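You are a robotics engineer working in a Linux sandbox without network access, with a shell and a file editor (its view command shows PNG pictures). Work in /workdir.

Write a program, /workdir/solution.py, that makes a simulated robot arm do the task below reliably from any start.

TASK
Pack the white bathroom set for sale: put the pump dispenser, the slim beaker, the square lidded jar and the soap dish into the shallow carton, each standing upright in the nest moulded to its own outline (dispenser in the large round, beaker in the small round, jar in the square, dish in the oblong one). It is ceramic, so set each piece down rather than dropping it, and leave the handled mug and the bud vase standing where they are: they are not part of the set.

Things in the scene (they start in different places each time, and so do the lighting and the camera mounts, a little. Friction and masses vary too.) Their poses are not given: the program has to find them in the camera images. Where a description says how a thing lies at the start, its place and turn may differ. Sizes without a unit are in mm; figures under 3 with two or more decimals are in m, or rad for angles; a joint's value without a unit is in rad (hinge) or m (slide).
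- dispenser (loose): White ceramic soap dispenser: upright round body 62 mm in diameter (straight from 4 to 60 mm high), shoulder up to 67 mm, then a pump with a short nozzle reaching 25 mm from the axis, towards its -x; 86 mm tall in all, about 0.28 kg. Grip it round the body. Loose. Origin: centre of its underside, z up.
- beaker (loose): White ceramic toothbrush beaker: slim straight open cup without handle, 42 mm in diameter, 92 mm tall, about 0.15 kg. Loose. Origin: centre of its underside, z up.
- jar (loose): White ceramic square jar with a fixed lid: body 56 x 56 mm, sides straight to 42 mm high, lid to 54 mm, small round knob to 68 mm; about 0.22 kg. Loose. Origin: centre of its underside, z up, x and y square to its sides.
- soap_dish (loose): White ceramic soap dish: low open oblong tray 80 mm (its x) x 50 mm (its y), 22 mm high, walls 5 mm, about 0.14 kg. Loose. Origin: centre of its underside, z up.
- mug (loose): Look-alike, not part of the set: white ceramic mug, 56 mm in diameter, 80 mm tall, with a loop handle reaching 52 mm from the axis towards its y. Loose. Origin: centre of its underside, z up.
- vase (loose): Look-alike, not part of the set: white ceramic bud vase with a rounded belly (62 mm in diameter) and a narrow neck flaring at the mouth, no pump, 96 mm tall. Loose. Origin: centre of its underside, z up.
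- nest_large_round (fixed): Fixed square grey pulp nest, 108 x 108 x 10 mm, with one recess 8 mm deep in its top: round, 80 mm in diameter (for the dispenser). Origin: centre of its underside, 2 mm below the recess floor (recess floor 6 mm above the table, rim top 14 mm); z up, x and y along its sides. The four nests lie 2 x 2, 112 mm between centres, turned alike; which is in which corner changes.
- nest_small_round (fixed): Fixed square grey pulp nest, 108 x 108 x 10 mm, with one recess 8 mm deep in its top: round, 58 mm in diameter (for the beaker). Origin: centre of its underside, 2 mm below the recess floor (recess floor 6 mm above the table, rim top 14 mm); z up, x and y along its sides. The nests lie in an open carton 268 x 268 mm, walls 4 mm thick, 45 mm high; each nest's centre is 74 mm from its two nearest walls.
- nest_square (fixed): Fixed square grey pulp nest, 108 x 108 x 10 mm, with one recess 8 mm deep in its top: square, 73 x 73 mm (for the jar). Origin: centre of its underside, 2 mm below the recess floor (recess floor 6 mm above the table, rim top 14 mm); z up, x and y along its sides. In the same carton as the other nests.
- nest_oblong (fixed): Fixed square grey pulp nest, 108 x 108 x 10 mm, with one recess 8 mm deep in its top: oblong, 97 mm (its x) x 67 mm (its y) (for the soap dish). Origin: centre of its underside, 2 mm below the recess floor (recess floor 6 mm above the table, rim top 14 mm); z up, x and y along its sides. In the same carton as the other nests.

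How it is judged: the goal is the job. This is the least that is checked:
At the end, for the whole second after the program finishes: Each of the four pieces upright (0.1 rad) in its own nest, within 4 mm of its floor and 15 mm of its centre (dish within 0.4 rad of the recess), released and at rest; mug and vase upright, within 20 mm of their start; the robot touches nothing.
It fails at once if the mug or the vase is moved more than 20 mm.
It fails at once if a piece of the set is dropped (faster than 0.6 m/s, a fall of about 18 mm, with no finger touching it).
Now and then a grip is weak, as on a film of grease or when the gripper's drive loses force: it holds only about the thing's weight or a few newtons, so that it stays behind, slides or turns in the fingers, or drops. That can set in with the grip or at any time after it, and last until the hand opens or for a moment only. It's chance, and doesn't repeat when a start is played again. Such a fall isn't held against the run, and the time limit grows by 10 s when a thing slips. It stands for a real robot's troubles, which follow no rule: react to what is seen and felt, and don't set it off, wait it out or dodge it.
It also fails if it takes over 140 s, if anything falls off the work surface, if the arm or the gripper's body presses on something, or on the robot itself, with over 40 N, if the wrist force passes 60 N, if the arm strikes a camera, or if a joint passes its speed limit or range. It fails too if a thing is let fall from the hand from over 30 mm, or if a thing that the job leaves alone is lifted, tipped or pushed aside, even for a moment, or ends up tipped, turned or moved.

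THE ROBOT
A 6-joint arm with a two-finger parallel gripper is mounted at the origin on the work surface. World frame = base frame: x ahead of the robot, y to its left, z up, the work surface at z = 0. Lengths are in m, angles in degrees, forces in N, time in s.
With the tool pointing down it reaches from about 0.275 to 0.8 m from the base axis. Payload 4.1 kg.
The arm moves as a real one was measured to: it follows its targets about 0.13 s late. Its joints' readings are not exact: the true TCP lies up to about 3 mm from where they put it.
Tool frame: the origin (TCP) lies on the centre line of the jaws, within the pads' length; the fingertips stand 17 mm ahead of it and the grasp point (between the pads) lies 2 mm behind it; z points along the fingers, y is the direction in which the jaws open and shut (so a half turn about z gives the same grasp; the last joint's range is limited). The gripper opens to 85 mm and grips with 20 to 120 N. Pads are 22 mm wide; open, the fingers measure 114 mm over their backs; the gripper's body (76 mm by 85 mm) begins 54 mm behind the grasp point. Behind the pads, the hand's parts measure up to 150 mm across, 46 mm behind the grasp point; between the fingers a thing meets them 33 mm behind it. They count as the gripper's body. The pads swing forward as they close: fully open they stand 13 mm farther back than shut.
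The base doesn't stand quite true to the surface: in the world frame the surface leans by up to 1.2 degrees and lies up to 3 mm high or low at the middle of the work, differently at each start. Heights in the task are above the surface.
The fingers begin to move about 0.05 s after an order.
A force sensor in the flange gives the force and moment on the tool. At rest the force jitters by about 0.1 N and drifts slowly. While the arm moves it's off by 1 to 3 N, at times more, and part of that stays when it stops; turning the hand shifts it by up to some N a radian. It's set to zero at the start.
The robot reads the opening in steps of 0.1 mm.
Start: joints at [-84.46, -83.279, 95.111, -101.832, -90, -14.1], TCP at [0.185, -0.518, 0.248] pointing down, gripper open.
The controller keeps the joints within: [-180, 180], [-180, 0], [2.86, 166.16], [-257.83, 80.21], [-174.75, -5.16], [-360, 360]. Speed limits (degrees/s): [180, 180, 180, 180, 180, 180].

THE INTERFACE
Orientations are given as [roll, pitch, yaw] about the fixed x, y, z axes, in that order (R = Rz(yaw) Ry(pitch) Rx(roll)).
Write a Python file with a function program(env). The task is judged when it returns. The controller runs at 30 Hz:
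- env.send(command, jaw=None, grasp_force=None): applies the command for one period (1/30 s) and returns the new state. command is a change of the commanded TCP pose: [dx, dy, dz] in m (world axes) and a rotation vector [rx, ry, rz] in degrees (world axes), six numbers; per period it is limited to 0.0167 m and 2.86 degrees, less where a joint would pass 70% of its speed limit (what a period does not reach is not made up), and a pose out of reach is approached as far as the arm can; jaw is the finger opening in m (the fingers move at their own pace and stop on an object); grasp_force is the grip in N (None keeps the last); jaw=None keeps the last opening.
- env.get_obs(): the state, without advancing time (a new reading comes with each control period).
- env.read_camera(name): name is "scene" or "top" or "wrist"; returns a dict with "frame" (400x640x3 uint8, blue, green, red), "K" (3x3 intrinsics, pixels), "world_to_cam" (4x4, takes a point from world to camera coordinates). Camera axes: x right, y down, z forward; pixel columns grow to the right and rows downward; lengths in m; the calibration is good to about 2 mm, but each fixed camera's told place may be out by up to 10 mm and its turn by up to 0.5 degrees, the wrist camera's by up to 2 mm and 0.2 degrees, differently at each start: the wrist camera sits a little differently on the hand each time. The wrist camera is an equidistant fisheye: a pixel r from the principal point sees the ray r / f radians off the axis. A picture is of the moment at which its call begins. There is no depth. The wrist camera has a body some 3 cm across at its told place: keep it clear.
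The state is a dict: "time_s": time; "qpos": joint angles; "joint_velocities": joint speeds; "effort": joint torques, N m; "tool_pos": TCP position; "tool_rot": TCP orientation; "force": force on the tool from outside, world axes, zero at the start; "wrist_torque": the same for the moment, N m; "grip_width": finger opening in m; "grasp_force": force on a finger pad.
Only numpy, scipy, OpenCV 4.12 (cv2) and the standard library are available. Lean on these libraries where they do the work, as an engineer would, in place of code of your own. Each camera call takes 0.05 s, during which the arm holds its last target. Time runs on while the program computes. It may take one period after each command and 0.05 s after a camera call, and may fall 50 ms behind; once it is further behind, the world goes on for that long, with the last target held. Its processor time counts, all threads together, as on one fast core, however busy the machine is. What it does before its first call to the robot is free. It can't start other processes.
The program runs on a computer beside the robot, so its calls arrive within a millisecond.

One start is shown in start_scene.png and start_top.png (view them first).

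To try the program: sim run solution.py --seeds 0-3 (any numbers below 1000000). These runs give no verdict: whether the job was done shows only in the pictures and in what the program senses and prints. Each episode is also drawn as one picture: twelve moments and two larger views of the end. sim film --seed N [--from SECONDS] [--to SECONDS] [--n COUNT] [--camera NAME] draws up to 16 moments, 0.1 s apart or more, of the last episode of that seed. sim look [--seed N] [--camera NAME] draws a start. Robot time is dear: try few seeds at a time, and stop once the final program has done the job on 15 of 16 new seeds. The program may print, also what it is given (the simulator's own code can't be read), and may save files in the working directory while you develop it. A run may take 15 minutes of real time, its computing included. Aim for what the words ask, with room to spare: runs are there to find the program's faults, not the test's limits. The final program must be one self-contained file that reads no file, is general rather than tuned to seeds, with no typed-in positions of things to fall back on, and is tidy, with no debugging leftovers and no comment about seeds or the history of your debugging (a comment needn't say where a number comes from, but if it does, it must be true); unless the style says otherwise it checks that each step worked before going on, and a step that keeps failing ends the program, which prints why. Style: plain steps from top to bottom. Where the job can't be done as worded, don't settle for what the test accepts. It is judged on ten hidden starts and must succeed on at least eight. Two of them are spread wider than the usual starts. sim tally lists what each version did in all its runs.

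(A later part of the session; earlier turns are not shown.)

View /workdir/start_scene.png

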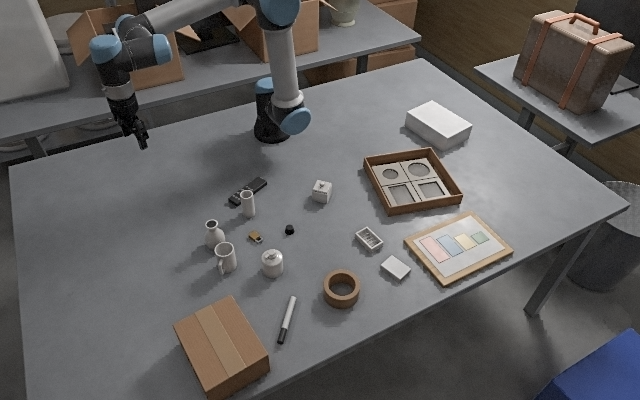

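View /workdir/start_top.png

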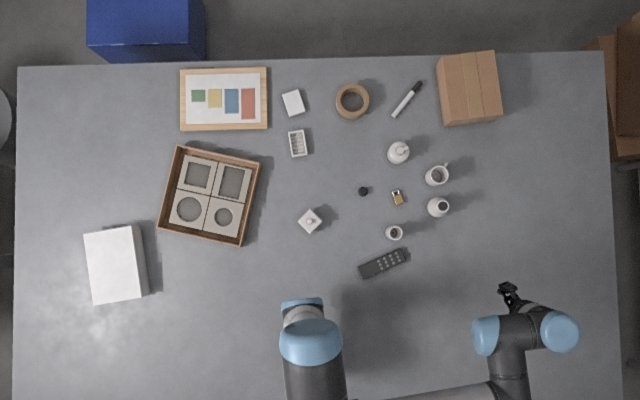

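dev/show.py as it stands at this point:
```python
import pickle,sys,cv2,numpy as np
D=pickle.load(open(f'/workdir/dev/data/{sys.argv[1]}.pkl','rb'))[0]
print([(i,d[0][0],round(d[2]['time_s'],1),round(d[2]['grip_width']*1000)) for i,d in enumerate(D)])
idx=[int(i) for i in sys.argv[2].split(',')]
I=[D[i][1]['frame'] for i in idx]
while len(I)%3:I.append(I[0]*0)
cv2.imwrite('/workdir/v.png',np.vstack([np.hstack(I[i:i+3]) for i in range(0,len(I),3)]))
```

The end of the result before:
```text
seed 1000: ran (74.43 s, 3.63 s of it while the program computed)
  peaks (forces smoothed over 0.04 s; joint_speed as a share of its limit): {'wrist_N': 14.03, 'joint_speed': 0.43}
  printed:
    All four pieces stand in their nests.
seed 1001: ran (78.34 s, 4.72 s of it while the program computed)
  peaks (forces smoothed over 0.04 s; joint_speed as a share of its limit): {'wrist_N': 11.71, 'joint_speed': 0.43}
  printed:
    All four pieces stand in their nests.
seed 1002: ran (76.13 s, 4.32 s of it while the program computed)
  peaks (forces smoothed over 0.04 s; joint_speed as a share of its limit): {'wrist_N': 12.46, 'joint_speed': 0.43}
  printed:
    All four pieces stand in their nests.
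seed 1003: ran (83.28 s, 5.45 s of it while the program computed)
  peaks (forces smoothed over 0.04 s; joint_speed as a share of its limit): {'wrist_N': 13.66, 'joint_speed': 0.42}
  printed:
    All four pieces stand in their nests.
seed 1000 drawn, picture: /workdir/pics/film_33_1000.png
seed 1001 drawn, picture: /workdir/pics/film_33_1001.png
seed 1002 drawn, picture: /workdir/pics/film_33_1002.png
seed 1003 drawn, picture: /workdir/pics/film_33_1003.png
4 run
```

```bash
cd /workdir; cat > dev/ends.py <<'E'
import sys,glob,cv2,numpy as np,subprocess,shutil
O=[]
for s in sys.argv[1:]:
    f=cv2.imread(glob.glob(f'/workdir/pics/film_*_{s}.png')[-1]); p=subprocess.run(['sim','look','--seed',s,'--camera','top'],capture_output=True,text=True).stdout.split()[-1]
    a=cv2.imread(p); w=f[675:,:600]; t=f[675:,600:]
    im=np.hstack([cv2.resize(a[40:300,130:520],(510,340)),cv2.resize(t[45:330,120:520],(477,340)),cv2.resize(w[50:290,180:460],(397,340))]); cv2.putText(im,s,(5,20),0,.7,(0,255,255),2); O.append(im)
cv2.imwrite('/workdir/v.png',np.vstack(O))
E
python3 dev/ends.py 1000 1001 1002 1003
```

View /workdir/v.png

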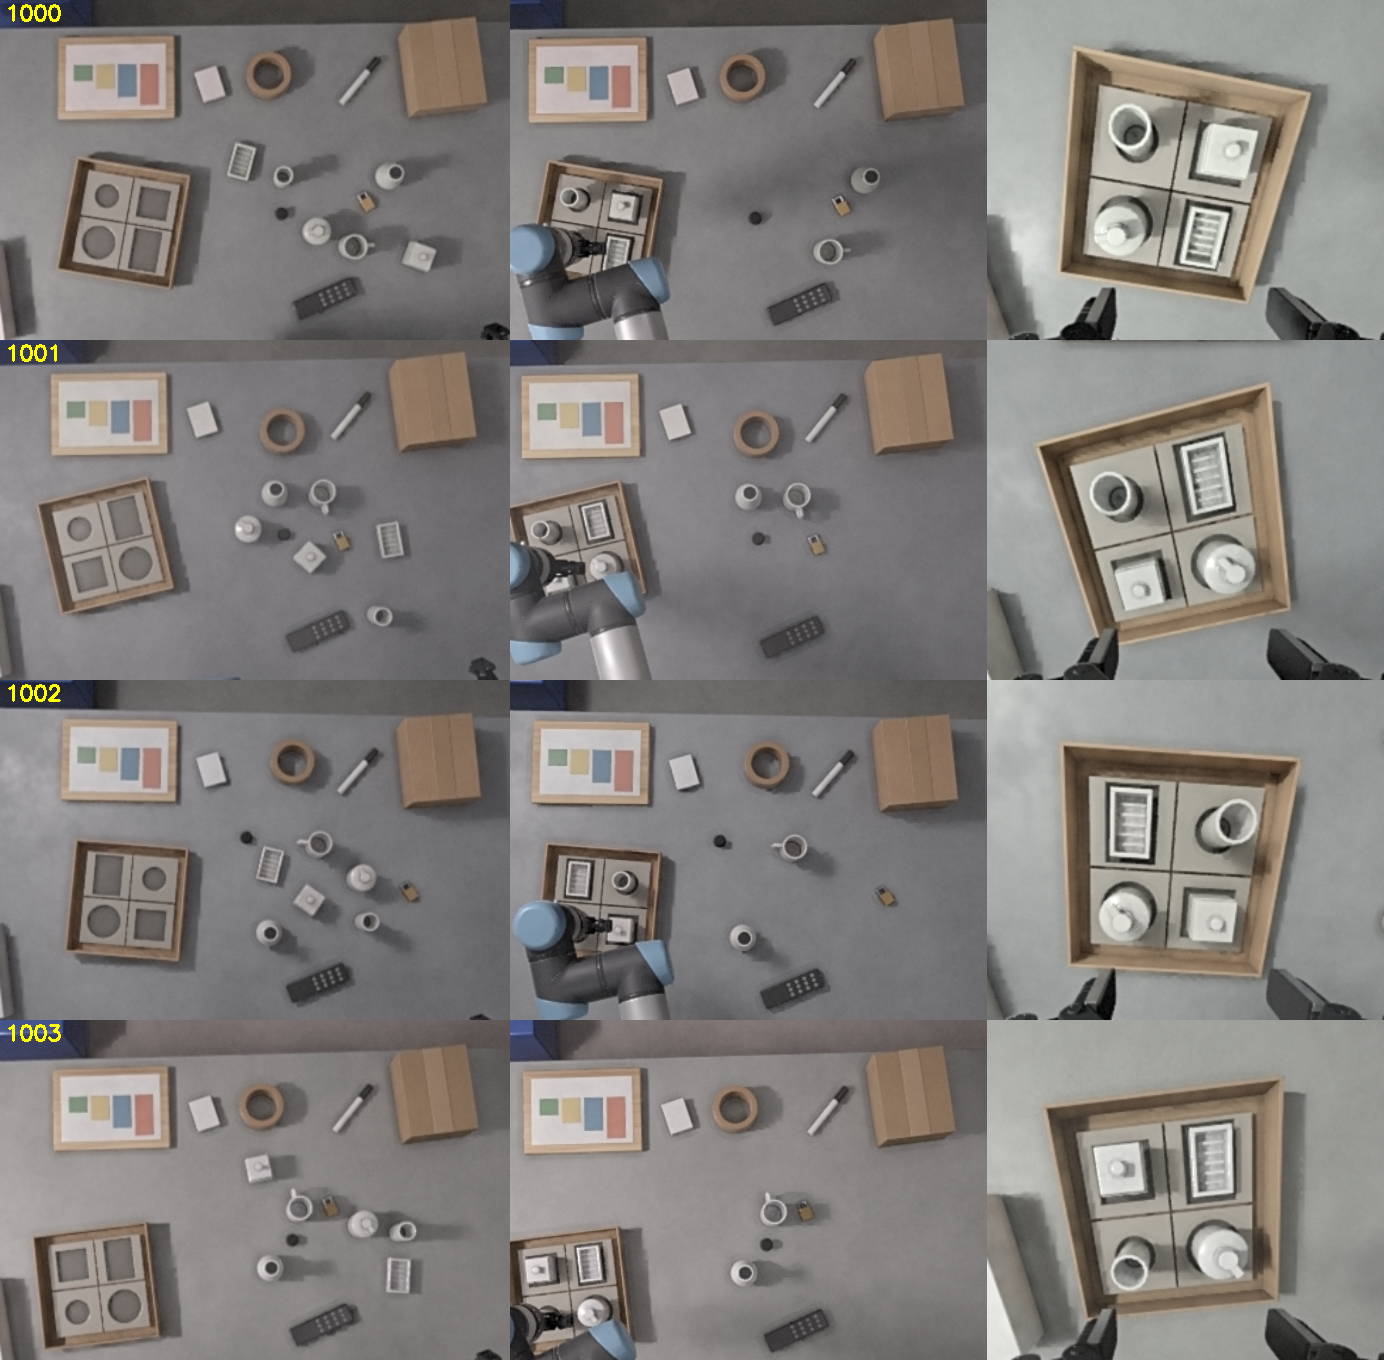

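```bash
cd /workdir; sim run solution.py --seeds 1004-1009 | grep -v drawn; python3 dev/ends.py 1004 1005 1006 1007 1008 1009
```

View /workdir/v.png

```text
seed 1004: ran (80.03 s, 5.38 s of it while the program computed)
  peaks (forces smoothed over 0.04 s; joint_speed as a share of its limit): {'wrist_N': 18.85, 'joint_speed': 0.43}
  printed:
    All four pieces stand in their nests.
seed 1005: ran (84.46 s, 7.62 s of it while the program computed)
  peaks (forces smoothed over 0.04 s; joint_speed as a share of its limit): {'wrist_N': 12.31, 'joint_speed': 0.43}
  printed:
    All four pieces stand in their nests.
seed 1006: ran (75.27 s, 3.35 s of it while the program computed)
  peaks (forces smoothed over 0.04 s; joint_speed as a share of its limit): {'wrist_N': 14.23, 'joint_speed': 0.42}
  printed:
    All four pieces stand in their nests.
seed 1007: ran (76.73 s, 4.24 s of it while the program computed)
  peaks (forces smoothed over 0.04 s; joint_speed as a share of its limit): {'wrist_N': 8.32, 'joint_speed': 0.42}
  printed:
    All four pieces stand in their nests.
seed 1008: ran (79.92 s, 4.37 s of it while the program computed)
  peaks (forces smoothed over 0.04 s; joint_speed as a share of its limit): {'wrist_N': 9.2, 'joint_speed': 0.47}
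  printed:
    All four pieces stand in their nests.
seed 1009: ran (95.05 s, 5.17 s of it while the program computed)
  peaks (forces smoothed over 0.04 s; joint_speed as a share of its limit): {'wrist_N': 11.74, 'joint_speed': 0.48}
  printed:
    The beaker needs another try: the grip was weak as it was lifted.
    The dish needs another try: the grip was weak as it was lifted.
    All four pieces stand in their nests.
6 run
```

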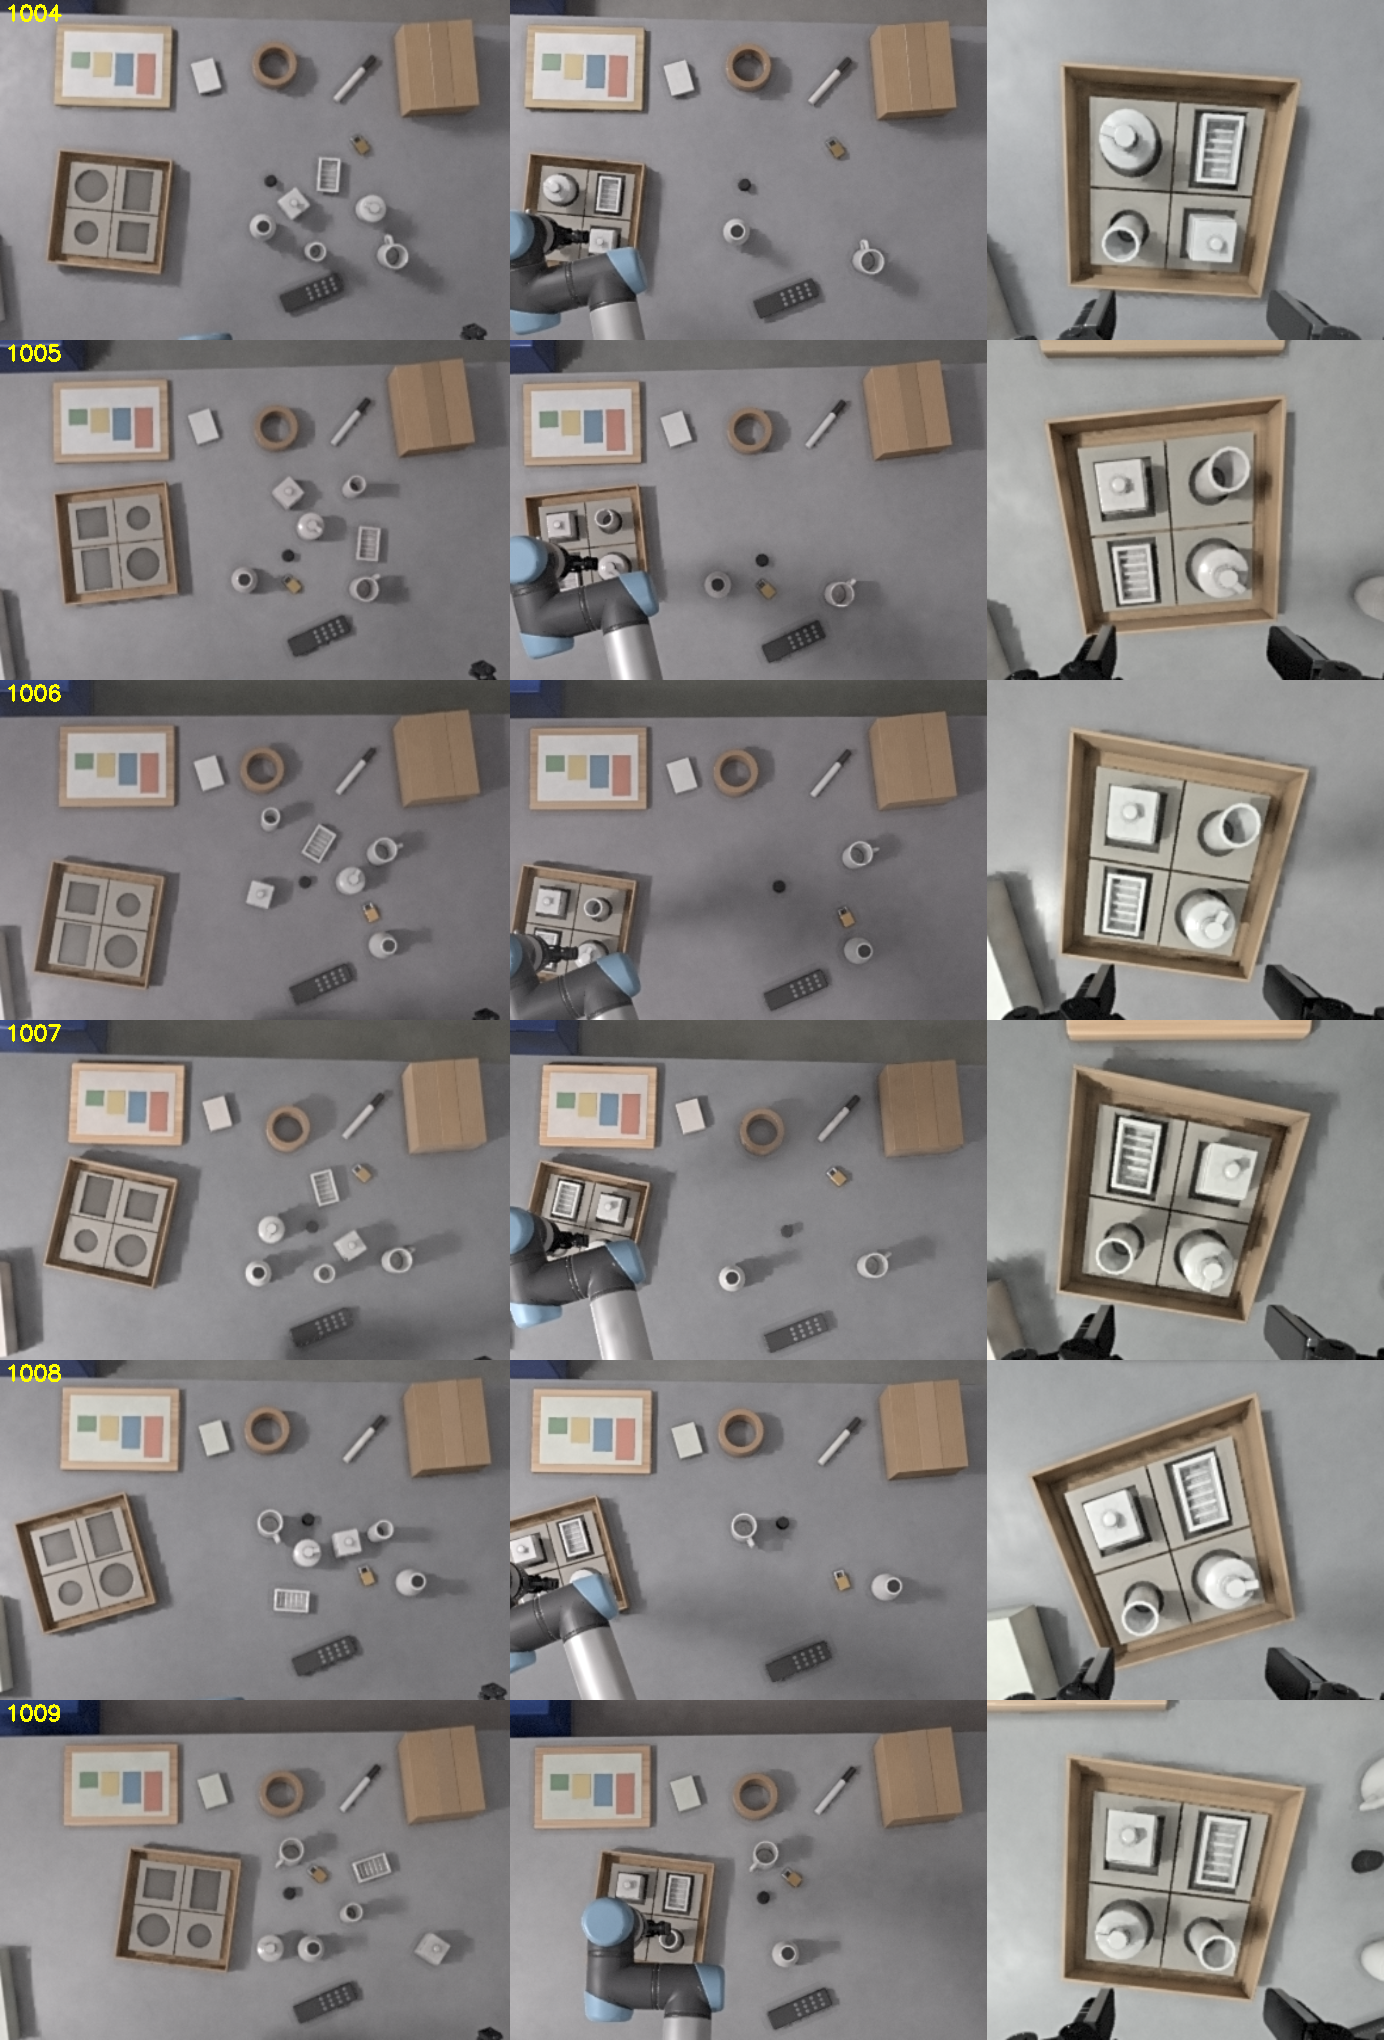

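```bash
cd /workdir; sim run solution.py --seeds 1010-1015 | grep -v drawn; python3 dev/ends.py 1010 1011 1012 1013 1014 1015; sim tally solution.py | tail -8
```

View /workdir/v.png

```text
seed 1010: ran (74.88 s, 3.66 s of it while the program computed)
  peaks (forces smoothed over 0.04 s; joint_speed as a share of its limit): {'wrist_N': 14.67, 'joint_speed': 0.44}
  printed:
    All four pieces stand in their nests.
seed 1011: ran (81.08 s, 4.53 s of it while the program computed)
  peaks (forces smoothed over 0.04 s; joint_speed as a share of its limit): {'wrist_N': 13.3, 'joint_speed': 0.42}
  printed:
    All four pieces stand in their nests.
seed 1012: ran (81.88 s, 4.5 s of it while the program computed)
  peaks (forces smoothed over 0.04 s; joint_speed as a share of its limit): {'wrist_N': 11.99, 'joint_speed': 0.42}
  printed:
    All four pieces stand in their nests.
seed 1013: ran (74.43 s, 5.35 s of it while the program computed)
  peaks (forces smoothed over 0.04 s; joint_speed as a share of its limit): {'wrist_N': 15.25, 'joint_speed': 0.44}
  printed:
    All four pieces stand in their nests.
seed 1014: ran (77.39 s, 3.84 s of it while the program computed)
  peaks (forces smoothed over 0.04 s; joint_speed as a share of its limit): {'wrist_N': 15.03, 'joint_speed': 0.45}
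  printed:
    All four pieces stand in their nests.
seed 1015: ran (82.18 s, 5.6 s of it while the program computed)
  peaks (forces smoothed over 0.04 s; joint_speed as a share of its limit): {'wrist_N': 11.19, 'joint_speed': 0.45}
  printed:
    All four pieces stand in their nests.
6 run
version 8, dev/devrun.py: 3 runs, on seeds 39-41; peak wrist force 14 N, highest fall 10 mm, largest shift of a thing to be left alone 0 mm
version 9, dev/devrun.py: 2 runs, on seeds 41-42; peak wrist force 13 N, highest fall 13 mm, largest shift of a thing to be left alone 0 mm
version 10, dev/devrun.py: 1 runs, on seeds 43; peak wrist force 19 N, highest fall 13 mm, largest shift of a thing to be left alone 0 mm
version 11, dev/devrun.py: 1 runs, on seeds 44; peak wrist force 13 N, highest fall 5 mm, largest shift of a thing to be left alone 0 mm
version 12, dev/devrun.py: 1 runs, on seeds 45; peak wrist force 12 N, highest fall 3 mm, largest shift of a thing to be left alone 0 mm
version 13, dev/devrun.py: 4 runs, on seeds 58,76,106,124; peak wrist force 13 N, highest fall 0 mm, largest shift of a thing to be left alone 0 mm
version 14, dev/devrun.py: 2 runs, on seeds 104-105; peak wrist force 14 N, highest fall 0 mm, largest shift of a thing to be left alone 0 mm
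version 15, solution.py as it stands: 16 runs, on seeds 1000-1015; peak wrist force 19 N, highest fall 0 mm, largest shift of a thing to be left alone 0 mm
```

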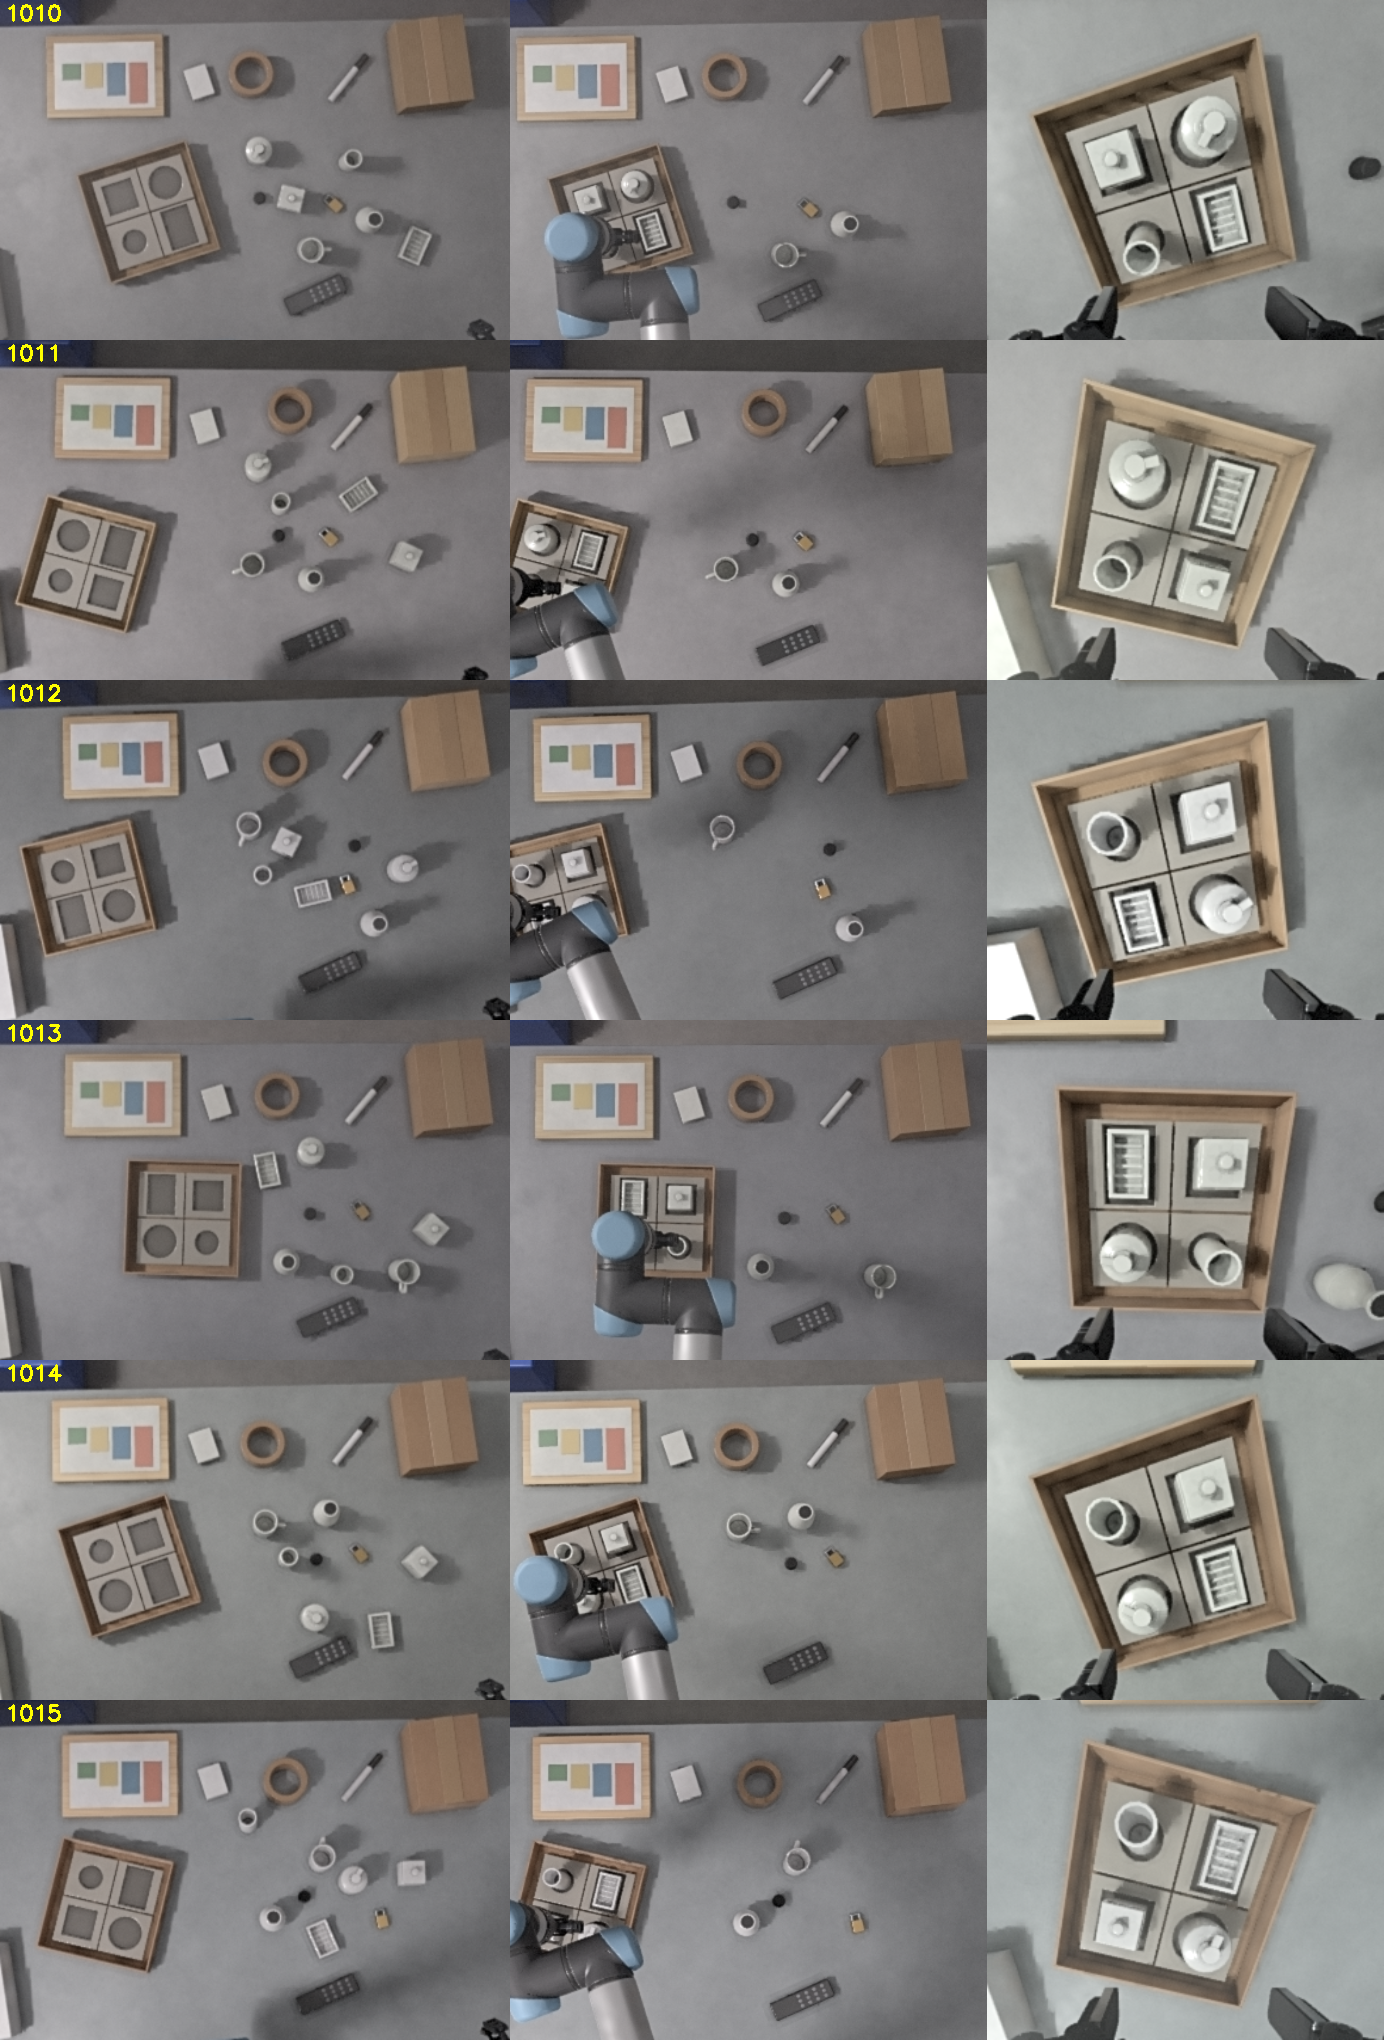

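```bash
cd /workdir; sim tally; rm -f m1.png m2.png v.png v1.png; grep -n -i -e seed -e '#DEV' -e pickle solution.py; ls
```

```text
versions 1-3: 5 runs
version 4, dev/devrun.py: 1 runs, on seeds 5; peak wrist force 11 N, highest fall 0 mm, largest shift of a thing to be left alone 0 mm
version 5, dev/devrun.py: 4 runs, on seeds 33-36; peak wrist force 12 N, highest fall 26 mm, largest shift of a thing to be left alone 0 mm
version 6, dev/devrun.py: 4 runs, on seeds 33-35,37; peak wrist force 12 N, highest fall 0 mm, largest shift of a thing to be left alone 0 mm
version 7, dev/devrun.py: 1 runs, on seeds 38; peak wrist force 11 N, highest fall 40 mm, largest shift of a thing to be left alone 0 mm
version 8, dev/devrun.py: 3 runs, on seeds 39-41; peak wrist force 14 N, highest fall 10 mm, largest shift of a thing to be left alone 0 mm
version 9, dev/devrun.py: 2 runs, on seeds 41-42; peak wrist force 13 N, highest fall 13 mm, largest shift of a thing to be left alone 0 mm
version 10, dev/devrun.py: 1 runs, on seeds 43; peak wrist force 19 N, highest fall 13 mm, largest shift of a thing to be left alone 0 mm
version 11, dev/devrun.py: 1 runs, on seeds 44; peak wrist force 13 N, highest fall 5 mm, largest shift of a thing to be left alone 0 mm
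version 12, dev/devrun.py: 1 runs, on seeds 45; peak wrist force 12 N, highest fall 3 mm, largest shift of a thing to be left alone 0 mm
version 13, dev/devrun.py: 4 runs, on seeds 58,76,106,124; peak wrist force 13 N, highest fall 0 mm, largest shift of a thing to be left alone 0 mm
version 14, dev/devrun.py: 2 runs, on seeds 104-105; peak wrist force 14 N, highest fall 0 mm, largest shift of a thing to be left alone 0 mm
version 15, solution.py as it stands: 16 runs, on seeds 1000-1015; peak wrist force 19 N, highest fall 0 mm, largest shift of a thing to be left alone 0 mm
dev
pics
solution.py
start_scene.png
start_top.png
```

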